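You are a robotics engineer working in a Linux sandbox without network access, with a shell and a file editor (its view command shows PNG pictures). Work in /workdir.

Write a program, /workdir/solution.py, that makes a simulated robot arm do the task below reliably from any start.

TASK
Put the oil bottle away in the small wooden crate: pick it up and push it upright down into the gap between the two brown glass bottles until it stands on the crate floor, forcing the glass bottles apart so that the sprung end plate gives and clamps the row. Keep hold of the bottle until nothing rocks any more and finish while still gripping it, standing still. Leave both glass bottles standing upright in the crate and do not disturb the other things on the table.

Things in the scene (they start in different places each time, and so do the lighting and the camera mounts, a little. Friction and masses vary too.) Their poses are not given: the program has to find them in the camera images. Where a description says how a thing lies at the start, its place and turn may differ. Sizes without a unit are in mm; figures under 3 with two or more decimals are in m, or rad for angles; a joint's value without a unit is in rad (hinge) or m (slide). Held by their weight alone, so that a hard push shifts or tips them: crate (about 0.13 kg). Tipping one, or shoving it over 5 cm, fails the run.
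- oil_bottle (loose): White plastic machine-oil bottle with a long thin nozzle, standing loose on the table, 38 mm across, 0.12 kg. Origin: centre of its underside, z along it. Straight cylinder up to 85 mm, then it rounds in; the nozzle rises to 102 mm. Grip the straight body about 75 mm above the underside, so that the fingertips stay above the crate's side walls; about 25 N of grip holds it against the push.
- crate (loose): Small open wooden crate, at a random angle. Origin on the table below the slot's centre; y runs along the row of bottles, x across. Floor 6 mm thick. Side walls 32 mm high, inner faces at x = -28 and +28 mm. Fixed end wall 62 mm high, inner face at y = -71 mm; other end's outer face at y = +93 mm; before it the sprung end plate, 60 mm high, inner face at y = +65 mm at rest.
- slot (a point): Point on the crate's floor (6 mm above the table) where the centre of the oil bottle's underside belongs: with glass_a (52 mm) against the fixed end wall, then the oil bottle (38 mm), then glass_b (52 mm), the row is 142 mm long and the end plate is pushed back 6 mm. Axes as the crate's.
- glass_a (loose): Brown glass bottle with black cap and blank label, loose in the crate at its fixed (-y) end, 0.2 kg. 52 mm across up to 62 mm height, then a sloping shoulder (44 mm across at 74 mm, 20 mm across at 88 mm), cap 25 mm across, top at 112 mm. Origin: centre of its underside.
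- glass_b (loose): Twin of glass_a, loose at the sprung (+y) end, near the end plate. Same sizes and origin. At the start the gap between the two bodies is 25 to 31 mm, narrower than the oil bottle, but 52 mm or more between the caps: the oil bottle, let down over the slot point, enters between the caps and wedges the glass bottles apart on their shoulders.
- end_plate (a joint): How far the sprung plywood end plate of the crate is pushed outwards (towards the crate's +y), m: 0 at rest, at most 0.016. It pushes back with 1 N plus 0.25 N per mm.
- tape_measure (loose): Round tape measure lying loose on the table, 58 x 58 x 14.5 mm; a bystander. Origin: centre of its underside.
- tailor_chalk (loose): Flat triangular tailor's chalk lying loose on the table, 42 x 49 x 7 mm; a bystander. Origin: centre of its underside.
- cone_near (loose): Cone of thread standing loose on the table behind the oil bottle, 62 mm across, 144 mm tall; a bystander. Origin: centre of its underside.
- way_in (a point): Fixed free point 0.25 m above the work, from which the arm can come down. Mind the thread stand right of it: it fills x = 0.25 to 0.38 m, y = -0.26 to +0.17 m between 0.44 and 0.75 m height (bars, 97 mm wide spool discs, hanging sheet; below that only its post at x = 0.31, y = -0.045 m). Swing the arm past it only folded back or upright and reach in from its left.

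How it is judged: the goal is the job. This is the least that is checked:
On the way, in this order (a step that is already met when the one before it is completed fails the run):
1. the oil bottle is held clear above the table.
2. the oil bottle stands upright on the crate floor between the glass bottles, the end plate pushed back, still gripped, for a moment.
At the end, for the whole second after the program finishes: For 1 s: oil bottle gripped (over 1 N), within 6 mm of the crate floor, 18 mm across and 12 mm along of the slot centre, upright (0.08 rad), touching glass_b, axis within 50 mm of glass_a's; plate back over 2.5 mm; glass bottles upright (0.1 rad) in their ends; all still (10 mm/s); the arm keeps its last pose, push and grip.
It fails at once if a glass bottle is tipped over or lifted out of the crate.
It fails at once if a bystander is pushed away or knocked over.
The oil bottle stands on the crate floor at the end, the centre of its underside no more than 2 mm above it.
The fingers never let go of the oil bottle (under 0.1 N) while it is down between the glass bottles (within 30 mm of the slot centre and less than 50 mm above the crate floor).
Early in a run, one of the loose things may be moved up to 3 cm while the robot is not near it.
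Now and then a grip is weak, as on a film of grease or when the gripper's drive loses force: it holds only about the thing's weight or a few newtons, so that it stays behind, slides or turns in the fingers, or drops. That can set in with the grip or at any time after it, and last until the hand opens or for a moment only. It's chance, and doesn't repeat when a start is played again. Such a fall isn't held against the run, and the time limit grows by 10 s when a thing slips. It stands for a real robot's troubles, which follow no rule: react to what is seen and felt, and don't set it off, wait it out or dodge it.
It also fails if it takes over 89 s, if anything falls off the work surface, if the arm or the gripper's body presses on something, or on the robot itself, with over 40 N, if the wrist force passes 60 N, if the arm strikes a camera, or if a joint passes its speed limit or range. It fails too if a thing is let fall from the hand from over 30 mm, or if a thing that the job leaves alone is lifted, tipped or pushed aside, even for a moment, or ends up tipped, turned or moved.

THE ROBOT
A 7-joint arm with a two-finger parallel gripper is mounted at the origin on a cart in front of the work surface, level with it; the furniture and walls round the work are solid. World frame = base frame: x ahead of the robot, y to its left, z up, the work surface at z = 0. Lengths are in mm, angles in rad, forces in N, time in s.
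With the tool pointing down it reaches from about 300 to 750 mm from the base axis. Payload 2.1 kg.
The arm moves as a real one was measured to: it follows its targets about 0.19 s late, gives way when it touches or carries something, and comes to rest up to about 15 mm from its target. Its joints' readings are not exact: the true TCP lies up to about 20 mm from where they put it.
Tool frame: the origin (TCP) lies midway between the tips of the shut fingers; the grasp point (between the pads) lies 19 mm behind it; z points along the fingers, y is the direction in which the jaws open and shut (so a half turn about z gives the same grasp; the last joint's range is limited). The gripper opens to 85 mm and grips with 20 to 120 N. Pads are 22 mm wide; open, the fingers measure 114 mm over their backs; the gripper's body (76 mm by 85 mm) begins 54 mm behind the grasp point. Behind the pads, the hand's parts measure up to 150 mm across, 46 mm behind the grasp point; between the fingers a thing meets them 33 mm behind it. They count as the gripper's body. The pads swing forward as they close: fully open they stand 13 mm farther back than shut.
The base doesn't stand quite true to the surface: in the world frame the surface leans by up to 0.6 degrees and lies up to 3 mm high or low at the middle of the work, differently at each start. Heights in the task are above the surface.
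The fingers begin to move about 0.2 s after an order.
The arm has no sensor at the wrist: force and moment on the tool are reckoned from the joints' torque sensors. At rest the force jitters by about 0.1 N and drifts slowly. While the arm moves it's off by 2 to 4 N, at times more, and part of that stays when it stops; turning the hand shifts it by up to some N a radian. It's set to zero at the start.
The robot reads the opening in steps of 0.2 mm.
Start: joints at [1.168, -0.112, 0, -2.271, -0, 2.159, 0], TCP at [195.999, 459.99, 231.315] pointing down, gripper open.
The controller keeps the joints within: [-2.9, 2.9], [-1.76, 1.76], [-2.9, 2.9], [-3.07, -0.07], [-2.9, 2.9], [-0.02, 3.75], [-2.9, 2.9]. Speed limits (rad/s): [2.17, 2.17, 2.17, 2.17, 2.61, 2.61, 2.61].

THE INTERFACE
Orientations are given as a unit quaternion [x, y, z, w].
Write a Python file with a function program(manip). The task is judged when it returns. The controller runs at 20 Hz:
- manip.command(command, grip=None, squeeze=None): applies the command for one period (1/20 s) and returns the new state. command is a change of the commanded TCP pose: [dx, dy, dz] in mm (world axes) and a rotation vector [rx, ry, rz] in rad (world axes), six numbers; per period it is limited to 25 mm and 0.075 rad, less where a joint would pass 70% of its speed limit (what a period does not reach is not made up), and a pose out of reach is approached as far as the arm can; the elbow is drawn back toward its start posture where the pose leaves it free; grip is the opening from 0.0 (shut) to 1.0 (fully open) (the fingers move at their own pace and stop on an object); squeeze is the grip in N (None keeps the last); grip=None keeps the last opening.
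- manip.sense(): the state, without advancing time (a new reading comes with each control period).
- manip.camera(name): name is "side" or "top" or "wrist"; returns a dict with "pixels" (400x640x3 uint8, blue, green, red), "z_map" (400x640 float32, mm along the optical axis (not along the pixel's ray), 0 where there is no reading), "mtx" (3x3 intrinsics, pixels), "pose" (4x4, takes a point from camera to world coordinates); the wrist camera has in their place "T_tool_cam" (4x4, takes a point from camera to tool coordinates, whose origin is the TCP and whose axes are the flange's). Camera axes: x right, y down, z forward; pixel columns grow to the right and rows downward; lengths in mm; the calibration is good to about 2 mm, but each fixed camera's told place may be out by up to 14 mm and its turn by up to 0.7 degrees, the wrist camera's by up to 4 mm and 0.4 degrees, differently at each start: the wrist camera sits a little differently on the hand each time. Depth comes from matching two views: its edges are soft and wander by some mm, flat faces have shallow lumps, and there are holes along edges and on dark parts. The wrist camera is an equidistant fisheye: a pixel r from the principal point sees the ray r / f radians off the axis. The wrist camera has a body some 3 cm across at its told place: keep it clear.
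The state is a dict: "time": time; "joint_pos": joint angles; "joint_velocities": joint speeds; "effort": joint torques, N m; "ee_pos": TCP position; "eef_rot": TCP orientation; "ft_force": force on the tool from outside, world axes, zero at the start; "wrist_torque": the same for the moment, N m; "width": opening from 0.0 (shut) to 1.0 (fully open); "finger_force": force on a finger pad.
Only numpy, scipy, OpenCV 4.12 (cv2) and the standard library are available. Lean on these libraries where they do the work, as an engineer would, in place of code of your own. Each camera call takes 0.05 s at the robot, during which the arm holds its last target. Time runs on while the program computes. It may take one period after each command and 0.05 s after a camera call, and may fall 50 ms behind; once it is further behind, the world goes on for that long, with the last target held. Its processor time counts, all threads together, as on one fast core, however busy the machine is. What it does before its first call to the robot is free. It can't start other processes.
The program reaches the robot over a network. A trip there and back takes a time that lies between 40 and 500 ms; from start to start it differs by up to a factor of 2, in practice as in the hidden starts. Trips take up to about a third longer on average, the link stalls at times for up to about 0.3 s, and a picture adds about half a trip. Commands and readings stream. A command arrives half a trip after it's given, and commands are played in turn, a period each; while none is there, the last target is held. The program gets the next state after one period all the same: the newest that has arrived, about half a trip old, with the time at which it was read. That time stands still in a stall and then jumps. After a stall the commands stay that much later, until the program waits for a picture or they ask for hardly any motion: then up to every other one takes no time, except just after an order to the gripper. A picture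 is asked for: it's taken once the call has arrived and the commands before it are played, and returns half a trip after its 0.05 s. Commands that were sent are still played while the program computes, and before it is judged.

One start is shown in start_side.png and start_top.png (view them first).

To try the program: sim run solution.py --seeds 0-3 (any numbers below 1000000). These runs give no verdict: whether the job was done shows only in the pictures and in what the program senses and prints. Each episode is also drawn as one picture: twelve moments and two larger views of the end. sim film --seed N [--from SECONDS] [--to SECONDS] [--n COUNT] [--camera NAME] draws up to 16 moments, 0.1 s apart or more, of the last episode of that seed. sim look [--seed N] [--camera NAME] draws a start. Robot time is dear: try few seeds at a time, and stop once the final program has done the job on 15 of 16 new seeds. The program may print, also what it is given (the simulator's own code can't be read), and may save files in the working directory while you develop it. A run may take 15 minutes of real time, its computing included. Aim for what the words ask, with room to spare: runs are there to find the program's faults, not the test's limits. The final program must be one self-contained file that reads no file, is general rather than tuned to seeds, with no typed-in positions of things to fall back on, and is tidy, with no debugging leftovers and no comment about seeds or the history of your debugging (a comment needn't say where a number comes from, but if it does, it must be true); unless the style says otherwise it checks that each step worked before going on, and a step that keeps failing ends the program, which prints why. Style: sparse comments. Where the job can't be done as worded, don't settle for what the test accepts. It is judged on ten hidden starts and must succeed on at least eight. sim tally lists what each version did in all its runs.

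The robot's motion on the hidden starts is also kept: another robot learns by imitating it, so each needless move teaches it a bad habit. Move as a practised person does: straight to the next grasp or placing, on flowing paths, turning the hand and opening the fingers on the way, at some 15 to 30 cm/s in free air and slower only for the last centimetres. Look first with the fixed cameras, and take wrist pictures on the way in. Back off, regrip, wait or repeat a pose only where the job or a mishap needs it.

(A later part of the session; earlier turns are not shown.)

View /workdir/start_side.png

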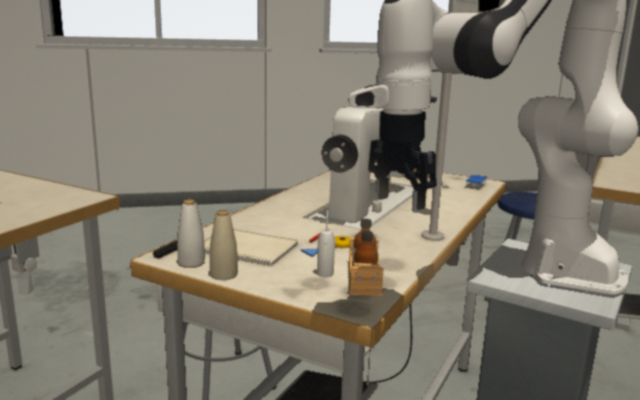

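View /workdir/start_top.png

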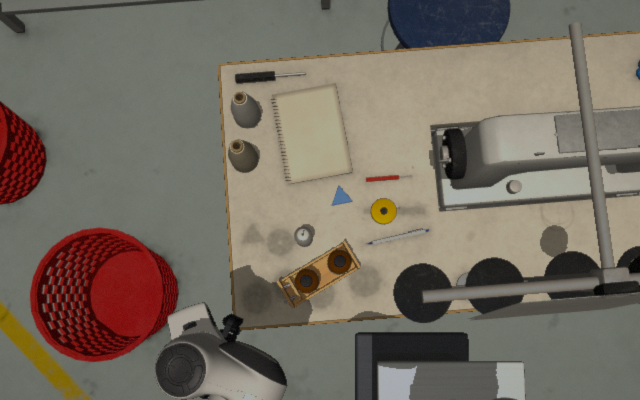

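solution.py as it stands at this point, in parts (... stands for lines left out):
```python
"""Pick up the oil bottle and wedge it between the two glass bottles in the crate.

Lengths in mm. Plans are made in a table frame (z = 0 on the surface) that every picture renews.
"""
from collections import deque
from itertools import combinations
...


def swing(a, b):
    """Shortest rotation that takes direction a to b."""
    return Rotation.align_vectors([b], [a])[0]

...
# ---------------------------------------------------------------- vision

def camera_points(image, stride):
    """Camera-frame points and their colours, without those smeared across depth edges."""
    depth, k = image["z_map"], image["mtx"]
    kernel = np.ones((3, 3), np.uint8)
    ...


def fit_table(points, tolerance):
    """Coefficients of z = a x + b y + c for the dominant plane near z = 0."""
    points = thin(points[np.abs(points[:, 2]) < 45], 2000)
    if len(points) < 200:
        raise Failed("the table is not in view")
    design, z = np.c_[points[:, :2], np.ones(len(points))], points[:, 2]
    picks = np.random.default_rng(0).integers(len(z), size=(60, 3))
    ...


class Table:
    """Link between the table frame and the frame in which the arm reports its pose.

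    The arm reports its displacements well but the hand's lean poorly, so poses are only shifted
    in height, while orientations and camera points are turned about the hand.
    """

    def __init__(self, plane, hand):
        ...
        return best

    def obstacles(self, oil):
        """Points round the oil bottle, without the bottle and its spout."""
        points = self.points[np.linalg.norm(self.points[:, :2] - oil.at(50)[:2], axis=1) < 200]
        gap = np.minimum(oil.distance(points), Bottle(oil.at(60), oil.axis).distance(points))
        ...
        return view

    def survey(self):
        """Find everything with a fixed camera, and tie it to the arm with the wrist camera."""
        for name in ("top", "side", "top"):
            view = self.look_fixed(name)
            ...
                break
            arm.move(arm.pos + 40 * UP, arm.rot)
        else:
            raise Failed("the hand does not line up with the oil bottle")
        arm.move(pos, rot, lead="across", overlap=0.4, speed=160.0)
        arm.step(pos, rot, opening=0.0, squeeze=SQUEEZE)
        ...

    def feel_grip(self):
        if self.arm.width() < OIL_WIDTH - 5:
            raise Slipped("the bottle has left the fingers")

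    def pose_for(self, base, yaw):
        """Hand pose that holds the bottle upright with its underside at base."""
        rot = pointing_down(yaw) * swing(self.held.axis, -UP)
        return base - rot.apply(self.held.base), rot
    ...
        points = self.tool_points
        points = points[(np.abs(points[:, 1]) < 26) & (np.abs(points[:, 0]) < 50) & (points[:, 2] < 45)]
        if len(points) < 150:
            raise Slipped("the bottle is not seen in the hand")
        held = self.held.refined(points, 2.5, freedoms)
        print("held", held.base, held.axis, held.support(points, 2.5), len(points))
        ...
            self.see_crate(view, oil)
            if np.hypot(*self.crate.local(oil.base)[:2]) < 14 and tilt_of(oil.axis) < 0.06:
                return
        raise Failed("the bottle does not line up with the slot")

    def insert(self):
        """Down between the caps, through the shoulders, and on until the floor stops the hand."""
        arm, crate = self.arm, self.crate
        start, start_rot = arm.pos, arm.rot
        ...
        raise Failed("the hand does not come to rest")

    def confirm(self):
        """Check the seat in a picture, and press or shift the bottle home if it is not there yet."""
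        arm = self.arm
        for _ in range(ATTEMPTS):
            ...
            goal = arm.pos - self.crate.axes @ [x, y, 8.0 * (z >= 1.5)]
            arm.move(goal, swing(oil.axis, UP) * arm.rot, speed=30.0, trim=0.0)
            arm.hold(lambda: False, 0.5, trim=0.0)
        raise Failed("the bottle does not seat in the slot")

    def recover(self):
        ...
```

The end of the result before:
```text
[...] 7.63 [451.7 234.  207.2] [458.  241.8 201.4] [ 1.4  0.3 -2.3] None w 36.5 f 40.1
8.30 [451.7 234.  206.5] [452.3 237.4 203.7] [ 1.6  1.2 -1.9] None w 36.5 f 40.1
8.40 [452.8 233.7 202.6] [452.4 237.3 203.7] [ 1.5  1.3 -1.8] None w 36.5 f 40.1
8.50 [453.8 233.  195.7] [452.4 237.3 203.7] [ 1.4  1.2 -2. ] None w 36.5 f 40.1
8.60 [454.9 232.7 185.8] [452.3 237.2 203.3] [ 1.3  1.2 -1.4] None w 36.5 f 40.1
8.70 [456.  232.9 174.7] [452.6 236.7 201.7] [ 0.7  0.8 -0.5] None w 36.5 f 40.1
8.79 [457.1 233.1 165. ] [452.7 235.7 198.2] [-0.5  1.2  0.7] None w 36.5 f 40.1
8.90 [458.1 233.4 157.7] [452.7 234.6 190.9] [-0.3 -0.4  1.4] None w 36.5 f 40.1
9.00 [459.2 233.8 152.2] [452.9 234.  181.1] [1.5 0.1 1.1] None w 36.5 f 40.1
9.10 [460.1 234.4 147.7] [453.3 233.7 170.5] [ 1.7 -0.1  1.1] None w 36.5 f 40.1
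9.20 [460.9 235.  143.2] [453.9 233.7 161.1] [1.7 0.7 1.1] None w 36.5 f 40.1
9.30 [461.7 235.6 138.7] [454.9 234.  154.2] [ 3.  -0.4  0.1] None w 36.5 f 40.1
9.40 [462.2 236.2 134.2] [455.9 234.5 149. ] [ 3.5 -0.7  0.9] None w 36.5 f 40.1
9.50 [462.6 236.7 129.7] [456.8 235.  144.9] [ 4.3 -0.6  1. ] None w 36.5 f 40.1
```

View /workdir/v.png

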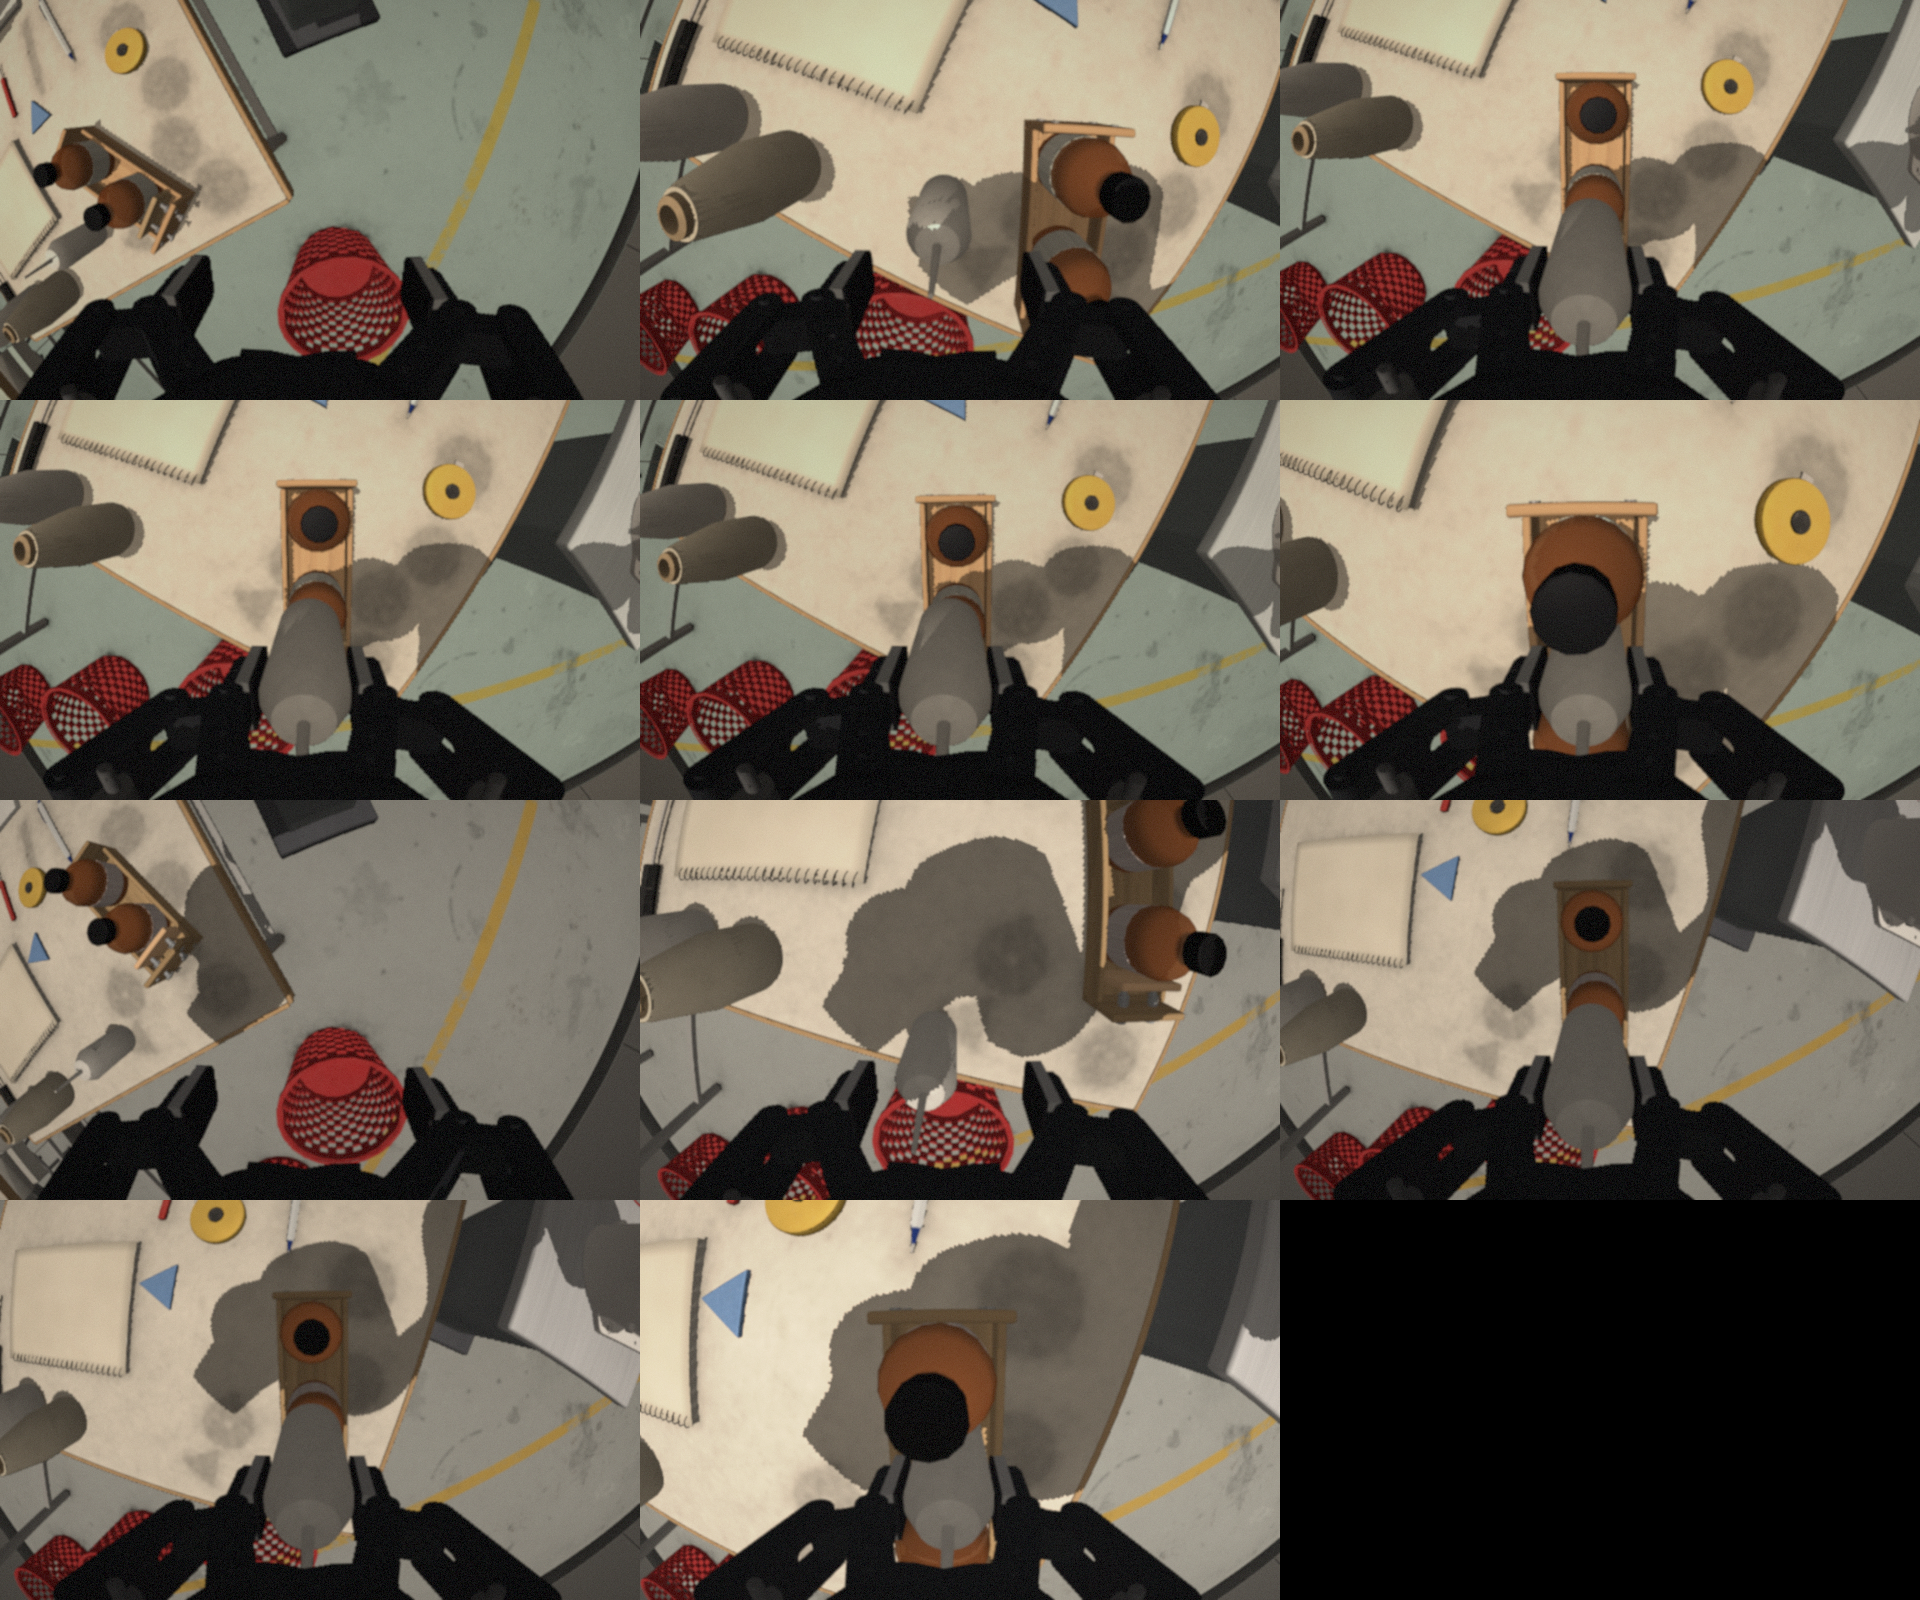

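```bash
cd /workdir; cat > solution.py <<'E'
"""Pick up the oil bottle and wedge it between the two glass bottles in the crate.

Lengths in mm. Plans are made in a table frame (z = 0 on the surface) that each wrist picture renews.
"""
from collections import deque
from itertools import combinations

import cv2
import numpy as np
from scipy import ndimage
from scipy.optimize import least_squares
from scipy.spatial.transform import Rotation

DT = 0.05
UP = np.array([0.0, 0.0, 1.0])

# Convex outlines as (radius, height).
OIL = np.array([(0, 0), (19, 0), (19, 85), (12, 100), (6, 102), (0, 102)], float)
GLASS = np.array([(0, 0), (26, 0), (26, 62), (22, 74), (10, 88), (0, 88)], float)
CAP = np.array([(0, 92), (12.5, 92), (12.5, 112), (0, 112)], float)
# Boxes in the crate's frame as (low corner, high corner).
WALLS = np.array([[(-33, -77, 0), (-28, 93, 32)], [(28, -77, 0), (33, 93, 32)],
                  [(-33, -77, 0), (33, -71, 62)], [(-33, 87, 0), (33, 93, 62)]], float)
PLATE = np.array([[(-27, 65, 6), (27, 70, 60)]], float)
# x, y of both glass bottles in the crate's frame: typical, and the range that the walls leave.
GLASSES = np.array([0.0, -43.0, 0.0, 37.0])
GLASSES_RANGE = np.array([[-3, -46, -3, 31], [3, -37, 3, 52]], float)
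FLOOR = 6.0
CAP_TOP = FLOOR + 112
OIL_WIDTH = 38.0

MAX_OPENING = 85.0
OPENING = 68.0
PAD_BACK = 21.5  # from the TCP to the middle of the pads when they hold the bottle
GRIP_HEIGHT = 75.0
SQUEEZE = 40.0
LOOK_BACK = 66.0
SEARCH_HEIGHT = 215.0
CARRY_HEIGHT = 140.0
DESCENT = [0, 15, 40, 60, 80, 105], [30, 50, 80, 45, 45, 130]  # height over the crate floor, mm/s
PRELOAD = 11.0  # how far the target stays below the seated hand
MAX_PUSH = 30.0
ATTEMPTS = 4


class Failed(Exception):
    """The job cannot go on."""


class Mishap(Exception):
    """The bottle has to be gripped anew."""


def unit(v):
    return v / np.linalg.norm(v)


def wrap(angle):
    return (angle + np.pi) % (2 * np.pi) - np.pi


def ease(u):
    u = np.clip(u, 0.0, 1.0)
    return u ** 3 * (10 - 15 * u + 6 * u * u)


def swing(a, b):
    """Shortest rotation that takes direction a to b."""
    return Rotation.align_vectors([b], [a])[0]


def pointing_down(yaw):
    return Rotation.from_euler("xz", [np.pi, yaw])


def yaw_of(rot):
    x = rot.apply([1, 0, 0])
    return np.arctan2(x[1], x[0])


def tilt_of(axis):
    return np.arccos(np.clip(axis[2], -1, 1))


def thin(points, count):
    return points[::max(1, len(points) // count)]


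def robust_fit(residual, start, scale, bounds=(-np.inf, np.inf)):
    return least_squares(residual, start, bounds=bounds, loss="cauchy", f_scale=scale,
                         max_nfev=12, ftol=1e-3).x


# ---------------------------------------------------------------- shapes

def lathe_distance(r, z, outline):
    edge = np.diff(outline, axis=0)
    normal = np.c_[edge[:, 1], -edge[:, 0]] / np.hypot(*edge.T)[:, None]
    return (normal @ np.array([r, z]) - (normal * outline[:-1]).sum(1)[:, None]).max(0)


def box_distance(points, boxes):
    p = points.T
    return np.maximum(boxes[:, 0, :, None] - p, p - boxes[:, 1, :, None]).max(1).min(0)


def hand_clearance(points, pos, rot):
    """Gap between the open hand (pads, links, body, camera) and the points, bar a few strays."""
    if len(points) < 4:
        return np.inf
    side = OPENING / 2
    boxes = np.array([[(-12, -side - 15, -40), (12, side + 15, 0)],
                      [(-20, -side - 26, -58), (20, side + 26, -40)],
                      [(-20, -side - 36, -115), (20, side + 36, -58)],
                      [(-38, -43, -300), (38, 43, -73)],
                      [(-95, -25, -180), (0, 25, -125)]])
    return np.partition(box_distance(rot.inv().apply(points - pos), boxes), 3)[3]


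class Bottle:
    """The oil bottle: the centre of its underside, and its axis."""

    def __init__(self, base, axis=UP):
        self.base, self.axis = np.asarray(base, float), unit(np.asarray(axis, float))

    def at(self, height):
        return self.base + height * self.axis

    def seen_from(self, pos, rot):
        return Bottle(rot.inv().apply(self.base - pos), rot.inv().apply(self.axis))

    def carried_to(self, pos, rot):
        return Bottle(pos + rot.apply(self.base), rot.apply(self.axis))

    def distance(self, points):
        offset = points - self.base
        z = offset @ self.axis
        return lathe_distance(np.sqrt(np.maximum((offset ** 2).sum(1) - z * z, 0)), z, OIL)

    def fitted(self, points, tolerance, freedoms):
        """Copy shifted across its axis (2), also along it (3), also tilted (5); and its share of the points."""
        frame, middle = swing(UP, self.axis).as_matrix(), self.at(60)

        def build(x):
            x = np.r_[x, np.zeros(5 - freedoms)]
            axis = unit(frame @ [x[3], x[4], 50])
            return Bottle(middle + frame @ x[:3] - 60 * axis, axis)

        points = thin(points, 400)
        x = np.zeros(freedoms)
        for scale in (3 * tolerance, tolerance / 3):
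            x = robust_fit(lambda x: build(x).distance(points), x, scale)
        return build(x), np.mean(np.abs(build(x).distance(points)) < tolerance)


class Crate:
    """The crate: the point on the table below its slot, its turn, and the glass bottles in it."""

    def __init__(self, xy, turn, glasses=GLASSES):
        self.slot, self.turn = np.r_[xy[:2], 0.0], turn
        c, s = np.cos(turn), np.sin(turn)
        self.axes = np.array([[c, -s, 0], [s, c, 0], [0, 0, 1]])
        self.glasses = np.reshape(glasses, (2, 2))

    def local(self, points):
        return (points - self.slot) @ self.axes

    def distance(self, points):
        p = self.local(points)
        r = np.min([np.hypot(p[:, 0] - x, p[:, 1] - y) for x, y in self.glasses], axis=0)
        z = p[:, 2] - FLOOR
        plate = PLATE + [0, max(0.0, self.glasses[1, 1] - 39), 0]
        return np.min([box_distance(p, np.concatenate([WALLS, plate])),
                       lathe_distance(r, z, GLASS), lathe_distance(r, z, CAP)], axis=0)

    def near(self, points, margin):
        x, y, z = self.local(points).T
        return points[(np.abs(x) < 33 + margin) & (np.abs(y - 8) < 85 + margin) & (z > 16) & (z < CAP_TOP + 8)]

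    def fitted(self, points, tolerance):
        """Copy fitted first as one piece, then with loose glass bottles; and its share of the points."""
        def build(x):
            return Crate(self.slot[:2] + x[:2], self.turn + x[2] / 50, x[3:] if len(x) > 3 else GLASSES)

        rough = thin(self.near(points, 25), 300)
        if len(rough) < 100:
            return self, 0.0
        x = robust_fit(lambda x: build(x).distance(rough), np.zeros(3), 2 * tolerance)
        fine = thin(build(x).near(points, 10), 600)
        if len(fine) < 100:
            return self, 0.0
        bounds = np.c_[np.outer([-1, 1], [np.inf] * 3), GLASSES_RANGE]
        x = robust_fit(lambda x: np.r_[build(x).distance(fine), 0.3 * (x[3:] - GLASSES)],
                       np.r_[x, GLASSES], tolerance / 2, bounds)
        return build(x), np.mean(np.abs(build(x).distance(fine)) < tolerance)


# ---------------------------------------------------------------- vision

def camera_points(image, stride):
    """Camera-frame points and their colours, without those smeared across depth edges."""
    depth, k = image["z_map"], image["mtx"]
    kernel = np.ones((3, 3), np.uint8)
    spread = cv2.dilate(depth, kernel) - cv2.erode(np.where(depth > 0, depth, np.float32(1e5)), kernel)
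    good = (depth > 0) & (spread < 14 * depth / k[0, 0])
    v, u = (stride * i for i in np.nonzero(good[::stride, ::stride]))
    x, y = (u - k[0, 2]) / k[0, 0], (v - k[1, 2]) / k[1, 1]
    if "T_tool_cam" in image:
        angle = np.hypot(x, y) + 1e-9
        x, y = np.array([x, y]) * np.tan(angle) / angle
    return np.c_[x, y, np.ones(len(x))] * depth[v, u, None], image["pixels"][v, u].astype(float)


def fit_plane(points, tolerance):
    """Coefficients of z = a x + b y + c for the dominant plane near z = 0."""
    points = thin(points[np.abs(points[:, 2]) < 45], 2000)
    if len(points) < 200:
        raise Failed("the table is not in view")
    design, z = np.c_[points[:, :2], np.ones(len(points))], points[:, 2]
    picks = np.random.default_rng(0).integers(len(z), size=(60, 3))
    planes = (np.linalg.pinv(design[picks]) @ z[picks, None])[:, :, 0]
    plane = planes[(np.abs(planes @ design.T - z) < tolerance).sum(1).argmax()]
    for _ in range(3):
        inside = np.abs(design @ plane - z) < tolerance
        plane = np.linalg.lstsq(design[inside], z[inside], rcond=None)[0]
    return plane


def grey(colours):
    return colours.min(1) > np.maximum(0.62 * colours.max(1), 32)


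def brown_or_black(colours):
    return (colours[:, 2] > 1.5 * colours[:, 0]) | (colours.max(1) < 45)


def clusters(points, least, cell=4.0):
    """Groups of points that hang together seen from above."""
    if len(points) == 0:
        return []
    i, j = ((points[:, :2] - points[:, :2].min(0)) / cell).astype(int).T
    grid = np.zeros((i.max() + 1, j.max() + 1), bool)
    grid[i, j] = True
    labels = ndimage.label(grid, np.ones((3, 3)))[0][i, j]
    return [points[labels == n] for n in np.flatnonzero(np.bincount(labels) >= least)]


def best_of(fits, least_share):
    shape, share = max(fits, key=lambda fit: fit[1], default=(None, 0.0))
    return shape if share > least_share else None


class Table:
    """Link between the table frame and the frame in which the arm reports its pose.

    The arm reports its displacements well but the hand's lean poorly, so positions are only
    shifted in height, while orientations and camera points are turned about the hand.
    """

    def __init__(self, plane, hand):
        self.hand = hand
        self.lean = swing(UP, [-plane[0], -plane[1], 1])
        self.rise = UP * (plane @ [*hand[:2], 1])

    def level(self, points):
        return (points - self.hand) @ self.lean.as_matrix() + self.hand - self.rise

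    def to_base(self, pos, rot):
        return pos + self.rise, self.lean * rot

    def from_base(self, pos, rot):
        return pos - self.rise, self.lean.inv() * rot


class View:
    """What one picture shows standing on the table, in the table frame."""

    def __init__(self, points, colours, tolerance, hand):
        reach = np.hypot(points[:, 0], points[:, 1])
        keep = (reach > 250) & (reach < 900)
        points, colours = points[keep], colours[keep]
        self.tolerance = tolerance
        self.table = Table(fit_plane(points, 0.7 * tolerance), hand)
        points = self.table.level(points)
        keep = (points[:, 2] > 5) & (points[:, 2] < 260)
        self.points, self.colours = points[keep], colours[keep]

    def find_crate(self, known=None, oil=None):
        points, colours = self.points, self.colours
        if oil:
            other = oil.distance(points) > 4
            points, colours = points[other], colours[other]
        fits = [known.fitted(points, self.tolerance)] if known else []
        if fits and fits[0][1] > 0.93:
            return fits[0][0]
        wares = points[brown_or_black(colours) & (points[:, 2] > 20) & (points[:, 2] < CAP_TOP + 10)]
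        tops = [top[:, :2] for top in clusters(wares[wares[:, 2] > 72], 25)]
        centres = [(top.min(0) + top.max(0)) / 2 for top in tops if np.ptp(top, axis=0).max() < 65]
        for a, b in combinations(centres, 2):
            if not 65 < np.linalg.norm(b - a) < 105:
                continue
            middle, row = (a + b) / 2, unit(b - a)
            along, across = np.array([row, [row[1], -row[0]]]) @ (wares[:, :2] - middle).T
            if known:
                sprung = row @ known.axes[:2, 1]
            else:  # the sprung end sticks out farther
                sprung = np.percentile(along[(np.abs(across) < 30) & (np.abs(along) < 115)], [1, 99]).sum()
            row = row if sprung > 0 else -row
            guess = Crate(middle + 3 * row, np.arctan2(-row[0], row[1]))
            fits.append(guess.fitted(points, self.tolerance))
        return best_of(fits, 0.6)

    def find_oil(self, crate, any_pose=False):
        points = self.points[grey(self.colours) & (self.points[:, 2] > 22)]
        points = points[crate.distance(points) > 1.5 * self.tolerance]
        groups = [group for group in clusters(points, 60) if np.hypot(*group[:, :2].mean(0)) < 770]
        fits = [Bottle([*np.median(group[:, :2], axis=0), 0]).fitted(group, self.tolerance, 2)
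                for group in groups
                if np.ptp(group[:, :2], axis=0).max() < 70 and 80 < np.percentile(group[:, 2], 90) < 115]
        if not any_pose:
            return best_of(fits, 0.65)
        standing = best_of(fits, 0.85)
        if standing:
            return standing
        for group in groups:
            if len(group) > 200 and np.ptp(group, axis=0).max() < 160:
                middle = group.mean(0)
                length = np.linalg.svd(group - middle, full_matrices=False)[2][0]
                fits += [Bottle(middle - 65 * axis, axis).fitted(group, self.tolerance, 5)
                         for axis in (UP, length, -length) if axis[2] > -0.3]
        return best_of(fits, 0.8)

    def obstacles(self, oil):
        """Points round the oil bottle, without the bottle and its spout."""
        points = self.points[np.linalg.norm(self.points[:, :2] - oil.at(50)[:2], axis=1) < 200]
        gap = np.minimum(oil.distance(points), Bottle(oil.at(60), oil.axis).distance(points))
        return thin(points[gap > 10], 2500)


# ---------------------------------------------------------------- arm

class Arm:
    """Streams table-frame poses, and trims out the steady error that joint friction leaves."""

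    TRIM_GAIN = 1.5
    TRIM_LIMIT = np.array([25, 25, 25, 0.08, 0.08, 0.08])
    TRIM_DEADBAND = np.array([0.3, 0.3, 0.5, 0.004, 0.004, 0.01])

    def __init__(self, manip):
        self.manip = manip
        self.state = manip.sense()
        self.table = Table(np.zeros(3), np.zeros(3))
        self.sent = self.reported()
        self.pos, self.rot = self.sent
        self.trim = np.zeros(6)
        self.targets = deque([self.sent] * 13, maxlen=13)
        self.states = deque([self.state], maxlen=3)
        self.watch = None

    def reported(self):
        return np.array(self.state["ee_pos"]), Rotation.from_quat(self.state["eef_rot"])

    def measured(self):
        return self.table.from_base(*self.reported())

    def width(self):
        return self.state["width"] * MAX_OPENING

    def push(self):
        return self.state["ft_force"][2]

    def speed(self):
        old = self.states[0]
        span = self.state["time"] - old["time"]
        return np.linalg.norm(self.state["ee_pos"] - old["ee_pos"]) / span if span > 0 else np.inf

    def step(self, pos, rot, opening=None, trim=1.0):
        self.pos, self.rot = pos, rot
        goal, turn = self.table.to_base(pos, rot)
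        self.targets.append((goal, turn))
        goal, turn = goal + self.trim[:3], Rotation.from_rotvec(self.trim[3:]) * turn
        change = np.r_[goal - self.sent[0], (turn * self.sent[1].inv()).as_rotvec()]
        self.sent = goal, turn
        before = self.state["time"]
        grip = {} if opening is None else {"grip": opening / MAX_OPENING, "squeeze": SQUEEZE}
        self.state = self.manip.command(change, **grip)
        self.states.append(self.state)
        if self.state["time"] > before and self.speed() < 160:
            self.update_trim(trim)
        if self.watch:
            self.watch()

    def update_trim(self, weight):
        # The reading lags, so only what lies outside the span of the older targets counts as error.
        pos, rot = self.reported()
        gaps = np.array([np.r_[p - pos, (r * rot.inv()).as_rotvec()] for p, r in list(self.targets)[0:9:4]])
        error = np.clip(0, gaps.min(0) - self.TRIM_DEADBAND, gaps.max(0) + self.TRIM_DEADBAND)
        self.trim = np.clip(self.trim + self.TRIM_GAIN * DT * weight * error, -self.TRIM_LIMIT, self.TRIM_LIMIT)

    def move(self, pos, rot, overlap=1.0, speed=290.0, opening=None, trim=1.0):
        """Smooth arc that rises first or sinks last; overlap is the share of that done while crossing."""
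        start, start_rot = self.pos, self.rot
        shift, turn = pos - start, (rot * start_rot.inv()).as_rotvec()
        across = max(0.4, 1.875 * np.hypot(*shift[:2]) / speed, 1.875 * np.linalg.norm(turn) / 1.1)
        vertical = max(0.4, 1.875 * abs(shift[2]) / speed)
        if shift[2] > 0:
            wait_across, wait_vertical = (1 - overlap) * vertical, 0.0
        else:
            vertical = max(vertical, 0.55 * across)
            wait_across, wait_vertical = 0.0, max(0.0, across - overlap * vertical)
        for t in np.arange(DT, max(wait_across + across, wait_vertical + vertical) + DT, DT):
            a, v = ease((t - wait_across) / across), ease((t - wait_vertical) / vertical)
            self.step(start + shift * [a, a, v], Rotation.from_rotvec(a * turn) * start_rot, opening, trim)
            opening = None

    def hold(self, seconds, until=lambda: False, trim=1.0):
        for _ in range(round(seconds / DT)):
            if until():
                break
            self.step(self.pos, self.rot, trim=trim)
        return until()

    def picture(self, name):
        """The picture and the reported pose at its exposure, which lies nearer the later reading."""
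        pos_before, rot_before = self.reported()
        image = self.manip.camera(name)
        self.state = self.manip.sense()
        self.states.append(self.state)
        self.targets.extend([self.targets[-1]] * 5)
        pos, rot = self.reported()
        return image, 0.25 * pos_before + 0.75 * pos, Rotation.concatenate([rot_before, rot]).mean([1, 3])

    def adopt(self, table):
        self.pos, self.rot = table.from_base(*self.table.to_base(self.pos, self.rot))
        self.table = table


# ---------------------------------------------------------------- the job

class Job:
    def __init__(self, manip):
        self.arm = Arm(manip)
        self.crate = None
        self.obstacles = None
        self.held = None  # the bottle in the tool frame
        self.picked_from = None
        self.in_slot = False

    def look_fixed(self, name):
        image, pos, _ = self.arm.picture(name)
        points, colours = camera_points(image, 1)
        return View(points @ image["pose"][:3, :3].T + image["pose"][:3, 3], colours, 5.0, pos * [1, 1, 0])

    def look_wrist(self):
        """The scene, the bottle-coloured points between the fingers, and the hand's pose."""
        arm = self.arm
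        arm.hold(1.0, lambda: arm.speed() < 40, trim=0.0)
        image, pos, rot = arm.picture("wrist")
        points, colours = camera_points(image, 2)
        points = points @ image["T_tool_cam"][:3, :3].T + image["T_tool_cam"][:3, 3]
        x, y, z = np.abs(points[:, 0]), np.abs(points[:, 1]), points[:, 2]
        fingers = (x < 26) & (y < 85) & (z < 5)
        scene = ~fingers & (z > -51)
        gripped = np.where(fingers, y < OIL_WIDTH / 2 - 1, (x < 50) & (y < 26)) & (z > -51) & (z < 45)
        view = View(rot.apply(points[scene]) + pos, colours[scene], 2.5, pos)
        arm.adopt(view.table)
        return view, points[gripped & grey(colours)], view.table.from_base(pos, rot)

    def look_empty_handed(self, any_pose=False):
        view = self.look_wrist()[0]
        self.crate = view.find_crate(self.crate) or self.crate
        return view, view.find_oil(self.crate, any_pose)

    def look_holding(self, freedoms):
        """Measure the bottle in the hand; returns the scene and the bottle in the table frame."""
        view, points, hand = self.look_wrist()
        held = best_of([self.held.fitted(points, 2.5, freedoms)], 0.6) if len(points) > 150 else None
        if held is None:
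            raise Mishap("the bottle is not seen in the hand")
        self.held = held
        return view, held.carried_to(*hand)

    def locate_crate(self, view, oil):
        """Renew the crate's pose; returns where the bottle's underside is from the slot."""
        crate = view.find_crate(self.crate, oil)
        if crate is None:
            raise Failed("the crate with its glass bottles is not under the hand")
        self.crate = crate
        return crate.local(oil.base) - FLOOR * UP

    def survey(self):
        """Find everything with a fixed camera, and tie it to the arm with the wrist camera."""
        for name in ("top", "side", "top"):
            view = self.look_fixed(name)
            crate = view.find_crate()
            oil = crate and view.find_oil(crate)
            if oil:
                break
        else:
            raise Failed("the fixed cameras do not show the crate and a standing oil bottle")
        self.crate = crate
        seen = self.look_empty_handed()[1]
        shift = self.crate.slot - crate.slot
        self.obstacles = view.obstacles(oil) + shift
        return seen or Bottle(oil.base + shift)

    def row_yaw(self):
        """The nearer hand yaw with the jaws across the crate that the last joint allows."""
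        azimuth = np.arctan2(self.crate.slot[1], self.crate.slot[0])
        yaws = azimuth + wrap(self.crate.turn + np.array([1, -1]) * np.pi / 2 - azimuth)
        yaws = yaws[np.abs(yaws - azimuth) < 2.6]
        return yaws[np.abs(wrap(yaws - yaw_of(self.arm.rot))).argmin()]

    def between_glasses(self, oil):
        return np.hypot(*self.crate.local(oil.base)[:2]) < 22 and oil.base[2] < CAP_TOP - 20

    def grasp_pose(self, oil, obstacles, enough, row_weight):
        """The grasp with the least turning, now and towards the crate, that clears the neighbours."""
        pos = oil.at(GRIP_HEIGHT - PAD_BACK)
        azimuth, now, row = np.arctan2(pos[1], pos[0]), yaw_of(self.arm.rot), self.row_yaw()
        lean = swing(UP, oil.axis)
        if self.between_glasses(oil):
            return pos, lean * pointing_down(row)
        yaws = np.r_[now, row, azimuth + np.arange(-2.4, 2.41, 0.15)]
        turning = np.abs(wrap(yaws - now)) + row_weight * np.abs(wrap(yaws - row))
        tight = []
        for i in np.argsort(turning):
            rot = lean * pointing_down(yaws[i])
            gap = hand_clearance(obstacles, pos, rot)
            if gap >= enough:
                return pos, rot
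            if gap > -2:
                tight.append((gap - 4 * turning[i], rot))
        if not tight:
            raise Failed("there is no room for the fingers round the oil bottle")
        return pos, max(tight, key=lambda option: option[0])[1]

    def holding_pose(self, base, yaw):
        """Hand pose that holds the bottle upright with its underside at base."""
        rot = pointing_down(yaw) * swing(self.held.axis, -UP)
        return base - rot.apply(self.held.base), rot

    def feel_bottle(self):
        if self.arm.width() < OIL_WIDTH - 5:
            raise Mishap("the bottle has left the fingers")

    def feel_grip(self):
        self.feel_bottle()
        if self.arm.state["finger_force"] < 0.5 * SQUEEZE:
            raise Mishap("the grip is weak")

    def approach(self, oil):
        """The last look is taken with the fingertips just over the bottle, as it may be moved till then."""
        arm = self.arm
        pos, rot = self.grasp_pose(oil, self.obstacles, 18.0, 1.2)
        for _ in range(ATTEMPTS):
            above = pos + LOOK_BACK * oil.axis
            arm.move(above, rot, overlap=0.75 if above[2] < arm.pos[2] else 0.2, opening=OPENING)
            view, oil = self.look_empty_handed(any_pose=oil.base[2] != 0)
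            if oil is None:
                raise Mishap("the oil bottle is not under the hand")
            pos, rot = self.grasp_pose(oil, np.r_[self.obstacles, view.obstacles(oil)], 7.0, 0.3)
            aside = np.linalg.norm(pos + LOOK_BACK * oil.axis - arm.pos)
            if (rot * arm.rot.inv()).magnitude() < 0.35 and aside < 50:
                return oil, pos, rot
            arm.move(arm.pos + 40 * UP, arm.rot)
        raise Failed("the hand does not line up with the oil bottle")

    def pick(self, oil):
        arm = self.arm
        oil, pos, rot = self.approach(oil)
        rest = arm.push()

        def feel_way():
            if arm.push() - rest > 15:
                raise Mishap("the hand has run into something")

        arm.watch = feel_way
        arm.move(pos, rot, overlap=0.4, speed=160.0)
        arm.step(pos, rot, opening=0.0)
        arm.hold(2.0, lambda: arm.width() < OIL_WIDTH + 3)
        arm.hold(0.4, lambda: arm.state["finger_force"] > 0.5 * SQUEEZE)
        self.picked_from = oil
        self.held = oil.seen_from(*arm.measured())
        self.feel_grip()
        arm.watch = self.feel_grip

    def carry(self):
        arm = self.arm
        for attempt in range(ATTEMPTS):
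            arm.move(*self.holding_pose(self.crate.slot + UP * CARRY_HEIGHT, self.row_yaw()), overlap=0.45)
            if attempt:
                arm.hold(0.3)
            view, oil = self.look_holding(5)
            self.feel_grip()
            offset = self.locate_crate(view, oil)
            if self.held.base[2] + PAD_BACK > GRIP_HEIGHT + 13 or tilt_of(-self.held.axis) > 0.25:
                raise Mishap("the bottle has slid in the fingers")
            if np.hypot(*offset[:2]) < 14 and tilt_of(oil.axis) < 0.06:
                return
        raise Failed("the bottle does not line up with the slot")

    def insert(self):
        """Down between the caps, through the shoulders, and on until the floor stops the hand."""
        arm, crate = self.arm, self.crate
        arm.watch = self.feel_bottle
        across, along = crate.glasses.mean(0)
        seat, rot = self.holding_pose(crate.slot + crate.axes @ [across, 0, FLOOR], self.row_yaw())
        entry = crate.axes @ [0, along, 0]
        start, start_rot, rest = arm.pos, arm.rot, arm.push()
        turn = (rot * start_rot.inv()).as_rotvec()
        aligning = max(0.4, np.linalg.norm((seat + entry - start)[:2]) / 25, np.linalg.norm(turn) / 0.2)
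        height, speed = start[2] - seat[2], 0.0
        for t in np.arange(DT, 10.0, DT):
            reached = arm.measured()[0][2] - seat[2]
            lowest = min(reached, 0) - PRELOAD
            if height < lowest + 1 and arm.speed() < 4:
                return
            if arm.push() - rest > MAX_PUSH:
                raise Failed("the bottle jams on the way down")
            a = ease(t / aligning)
            acceleration = 300 if a > 0.9 else 300 * (0.4 / aligning) ** 2
            speed = min(speed + acceleration * DT, np.interp(height, *DESCENT))
            height = min(height, max(height - speed * DT, lowest))
            self.in_slot = height < 70
            # It enters midway between the shoulders, and moves to the slot as they give way.
            goal = seat + entry * np.clip((height - 58) / 20, 0, 1)
            pos = np.r_[(start + a * (goal - start))[:2], seat[2] + height]
            trim = np.array([1, 1, height > 90, 1, 1, 1]) * (reached > 5)
            arm.step(pos, Rotation.from_rotvec(a * turn) * start_rot, trim=trim)
        raise Failed("the hand does not come to rest on the way down")

    def confirm(self):
        """Check the seat in a picture, and press or shift the bottle home if it is not there yet."""
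        arm = self.arm
        for _ in range(ATTEMPTS):
            view, oil = self.look_holding(3)
            x, y, z = self.locate_crate(view, oil)
            if z < 1.5 and abs(x) < 7 and -5 < y < 3.5 and tilt_of(oil.axis) < 0.06:
                return
            goal = arm.pos - self.crate.axes @ [x, y, 8.0 * (z >= 1.5)]
            arm.move(goal, swing(oil.axis, UP) * arm.rot, speed=30.0, trim=0.0)
            arm.hold(0.6, trim=0.0)
        raise Failed("the bottle does not seat in the slot")

    def set_down(self):
        """Stand the bottle back where it came from, allowing for how it has slid."""
        arm, spot = self.arm, self.picked_from.base
        arm.watch = self.feel_bottle
        lifted = self.held.carried_to(arm.pos, arm.rot).base[2] - spot[2]
        if lifted < 3:
            return
        grasp_yaw = yaw_of(self.grasp_pose(self.picked_from, self.obstacles, 15.0, 0.0)[1])
        arm.move(*self.holding_pose(spot + UP * min(lifted, 35), grasp_yaw), overlap=0.3, speed=220.0)
        arm.hold(0.3)
        try:
            self.look_holding(5)
        except Mishap:
            self.feel_bottle()
        arm.move(*self.holding_pose(spot - UP, grasp_yaw), overlap=0.3, speed=100.0)
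        arm.hold(0.3)

    def let_go(self):
        """Open the hand; returns the bottle if it was stood on the table."""
        arm, oil = self.arm, None
        if self.held and not self.between_glasses(self.picked_from):
            try:
                self.feel_bottle()
                self.set_down()
                oil = self.picked_from
            except Mishap as why:
                print(f"Mishap: {why}.")
        arm.watch = self.held = None
        arm.step(arm.pos, arm.rot, opening=OPENING)
        if not arm.hold(2.0, lambda: arm.width() > OPENING - 15):
            raise Failed("the fingers do not open")
        return oil

    def search(self):
        arm = self.arm
        arm.move(np.r_[arm.pos[:2], max(arm.pos[2], SEARCH_HEIGHT)], arm.rot)
        arm.hold(0.3)
        view, oil = self.look_empty_handed(any_pose=True)
        if oil is None:
            return self.survey()
        if tilt_of(oil.axis) > 0.45:
            raise Failed("the oil bottle has fallen over")
        self.obstacles = np.r_[self.obstacles, view.obstacles(oil)]
        return oil

    def run(self):
        oil = self.survey()
        for _ in range(ATTEMPTS):
            try:
                self.pick(oil)
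                if not self.between_glasses(self.picked_from):
                    self.carry()
                self.insert()
                self.confirm()
                return
            except Mishap as why:
                if self.in_slot and self.arm.width() > OIL_WIDTH - 5:
                    raise Failed(f"{why}, and it must not be let go in the slot") from why
                print(f"Mishap: {why}.")
                self.in_slot = False
                oil = self.let_go() or self.search()
        raise Failed("the bottle cannot be held")


def program(manip):
    job = Job(manip)
    try:
        job.run()
        print(f"Done: the oil bottle stands clamped in the slot, held with {job.arm.state['finger_force']:.0f} N.")
    except Failed as why:
        print(f"Stopped: {why}.")
E
cat > t5.py <<'E'
import pickle,glob,time,numpy as np
from solution import *
np.set_printoptions(precision=1,suppress=True,linewidth=200)
class M:
    def sense(s): return s.st
    def command(s,*a,**k): s.st=dict(s.st);s.st['time']+=.05; return s.st
    def camera(s,n): s.st=s.after; return s.im
for f in sorted(glob.glob('d/run_*'))[5:]:
    log,pics=pickle.load(open(f,'rb'));m=M();m.st=pics[0][2];j=Job(m);out=''
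    for n,im,a,b,k in pics:
        m.im,m.after=im,b;j.arm.state=m.st=a;j.arm.states.extend([dict(a,time=a['time']-1)]*3);t=time.process_time();oil=None
        if n=='top': v=j.look_fixed(n)
        else:
            v,pts,hand=j.look_wrist()
            if b['finger_force']>1:
                h,sh=Bottle([0,0,53],-UP).fitted(pts,2.5,5 if hand[0][2]>100 else 3);oil=h.carried_to(*hand);out+=' h%.2f'%sh
        c=v.find_crate(j.crate,oil)
        if c is None: out+=' NONE |';continue
        j.crate=c
        if oil is None and v.find_oil(c) is None: out+=' NOOIL'
        t=time.process_time()-t
        P=v.points if oil is None else v.points[oil.distance(v.points)>4]
        out+=' %.0f,%.0f,%.0f a%.0f b%.0f s%.2f %dms|'%(*c.slot[:2],c.turn*57.3,*c.glasses[:,1],c.fitted(P,v.tolerance)[1],t*1000)
    print(out)
E
OMP_NUM_THREADS=1 OPENBLAS_NUM_THREADS=1 python3 t5.py
```

```text
 377,334,34 a-41 b35 s0.92 80ms| 388,347,36 a-44 b35 s0.98 49ms| 388,339,36 a-43 b36 s0.99 51ms| h1.00 387,340,34 a-44 b34 s1.00 59ms| h1.00 388,341,35 a-44 b45 s1.00 52ms|
 336,309,31 a-42 b36 s0.96 74ms| 346,309,31 a-44 b38 s0.98 40ms| 350,303,31 a-44 b38 s1.00 44ms| h1.00 348,304,30 a-44 b38 s1.00 48ms| h1.00 349,307,32 a-44 b46 s1.00 52ms|
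 456,259,27 a-46 b35 s0.93 77ms| 463,263,29 a-42 b37 s0.96 42ms| 463,255,29 a-42 b37 s0.98 44ms| h1.00 460,255,29 a-43 b36 s1.00 48ms| h1.00 462,257,29 a-44 b45 s1.00 53ms|
 390,310,20 a-41 b36 s0.94 66ms| 411,312,22 a-44 b36 s0.98 45ms| 416,305,22 a-43 b31 s0.97 57ms| h1.00 412,304,20 a-43 b37 s1.00 51ms| h1.00 411,305,22 a-44 b46 s1.00 48ms|
 348,304,24 a-46 b37 s0.93 69ms| 365,302,25 a-44 b38 s0.98 41ms| 363,297,25 a-44 b39 s1.00 46ms|
 345,273,54 a-45 b38 s0.94 61ms| 358,285,54 a-44 b36 s0.98 44ms| 358,282,54 a-42 b38 s1.00 38ms| 359,279,55 a-43 b37 s0.98 39ms|
 380,307,52 a-43 b35 s0.91 59ms| 377,310,55 a-43 b36 s0.97 40ms| 380,302,54 a-42 b37 s1.00 42ms| h1.00 377,303,54 a-43 b35 s1.00 47ms| h0.99 377,303,54 a-44 b45 s1.00 48ms|
 312,329,18 a-42 b35 s0.94 64ms| 339,339,19 a-42 b37 s0.99 39ms| 336,331,19 a-42 b37 s1.00 43ms| h1.00 336,336,20 a-43 b37 s0.99 55ms| h1.00 337,335,20 a-44 b45 s1.00 50ms|
 348,304,24 a-46 b37 s0.93 63ms| 365,302,25 a-44 b38 s0.98 44ms| 363,297,25 a-44 b39 s1.00 46ms| h0.97 361,299,25 a-45 b37 s1.00 58ms| h0.99 361,301,26 a-43 b45 s1.00 64ms|
 345,273,54 a-45 b38 s0.94 63ms| 358,285,54 a-44 b36 s0.98 50ms| 358,282,54 a-43 b38 s1.00 47ms| h0.99 356,282,54 a-43 b37 s1.00 60ms| h0.99 357,284,55 a-44 b45 s1.00 64ms|
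 387,308,29 a-42 b37 s0.93 83ms| 384,304,30 a-43 b38 s0.98 49ms| 384,294,30 a-42 b38 s1.00 45ms| h1.00 383,297,30 a-43 b37 s1.00 36ms| h0.99 385,295,30 a-44 b45 s0.99 45ms|
 376,359,24 a-45 b39 s0.94 57ms| 382,351,26 a-45 b38 s0.98 42ms| 383,344,26 a-44 b38 s1.00 46ms| h1.00 383,345,27 a-43 b39 s1.00 45ms| h0.99 383,346,27 a-44 b45 s1.00 52ms|
 337,289,20 a-44 b37 s0.93 50ms| 352,282,21 a-44 b38 s0.98 40ms| 354,279,20 a-44 b38 s0.99 46ms| h0.97 352,278,20 a-43 b40 s1.00 56ms| h0.95 354,278,20 a-44 b44 s1.00 50ms|
 346,279,35 a-46 b38 s0.95 79ms| 366,299,34 a-45 b38 s0.98 47ms| 364,292,34 a-45 b38 s1.00 51ms| h1.00 364,293,35 a-43 b39 s1.00 45ms| h1.00 364,294,35 a-44 b46 s1.00 52ms|
 385,368,34 a-40 b34 s0.94 61ms| 407,360,35 a-44 b35 s0.98 46ms| 411,356,35 a-44 b35 s0.99 53ms| h1.00 412,356,34 a-42 b37 s1.00 38ms| h1.00 412,354,35 a-44 b35 s1.00 68ms| h1.00 412,353,34 a-42 b37 s1.00 48ms| h1.00 413,357,35 a-44 b46 s1.00 44ms|
 375,398,57 a-43 b37 s0.94 61ms| 385,393,57 a-44 b37 s0.99 42ms| 385,384,57 a-43 b37 s1.00 44ms| 384,382,57 a-43 b37 s0.99 41ms| 385,382,58 a-43 b37 s1.00 38ms| h1.00 385,385,59 a-42 b38 s1.00 44ms| h1.00 387,388,58 a-44 b45 s1.00 55ms|
 350,297,21 a-45 b34 s0.93 71ms| 352,292,22 a-43 b36 s0.98 38ms| 354,286,22 a-43 b36 s0.99 44ms| h1.00 350,286,21 a-42 b37 s0.99 58ms| h1.00 351,284,22 a-44 b35 s1.00 59ms| h1.00 355,285,23 a-43 b45 s1.00 61ms|
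 335,328,21 a-43 b38 s0.96 60ms| 335,316,21 a-43 b38 s0.99 39ms| 336,311,21 a-42 b39 s1.00 41ms| h0.98 333,314,21 a-43 b37 s1.00 45ms| h0.98 335,316,21 a-45 b45 s1.00 56ms|
 336,289,41 a-44 b35 s0.93 87ms| 349,309,42 a-46 b36 s0.99 48ms| 351,303,42 a-44 b37 s1.00 43ms| h1.00 350,303,43 a-43 b38 s0.99 46ms| h1.00 350,305,42 a-44 b45 s1.00 42ms|
 416,312,20 a-40 b40 s0.93 62ms| 413,306,22 a-42 b36 s0.98 42ms| 415,298,22 a-42 b38 s0.99 44ms| h1.00 413,299,23 a-43 b36 s1.00 52ms| h1.00 412,299,22 a-44 b45 s1.00 64ms|
 386,297,20 a-45 b38 s0.93 57ms| 394,311,23 a-42 b36 s0.98 45ms| 396,303,23 a-41 b37 s1.00 45ms| h1.00 393,306,23 a-43 b35 s0.99 45ms| h1.00 395,305,23 a-44 b45 s1.00 55ms|
 444,235,49 a-43 b37 s0.93 51ms| 461,251,49 a-41 b37 s0.96 46ms| 460,240,49 a-42 b38 s0.99 53ms| h1.00 457,241,47 a-42 b36 s0.99 50ms| h0.99 458,240,49 a-44 b45 s1.00 52ms|
 435,311,40 a-45 b37 s0.95 68ms| 457,293,41 a-43 b38 s0.97 48ms| 464,290,42 a-43 b38 s0.99 47ms| h0.98 460,288,41 a-42 b38 s1.00 49ms| h0.98 461,285,41 a-43 b38 s1.00 43ms| h0.98 464,290,41 a-44 b45 s1.00 46ms|
 434,323,34 a-41 b43 s0.94 68ms| 458,338,35 a-44 b36 s0.98 48ms| 460,330,35 a-44 b36 s0.98 44ms| h0.99 456,332,35 a-43 b36 s1.00 44ms| h0.97 457,333,35 a-44 b45 s1.00 51ms|
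```

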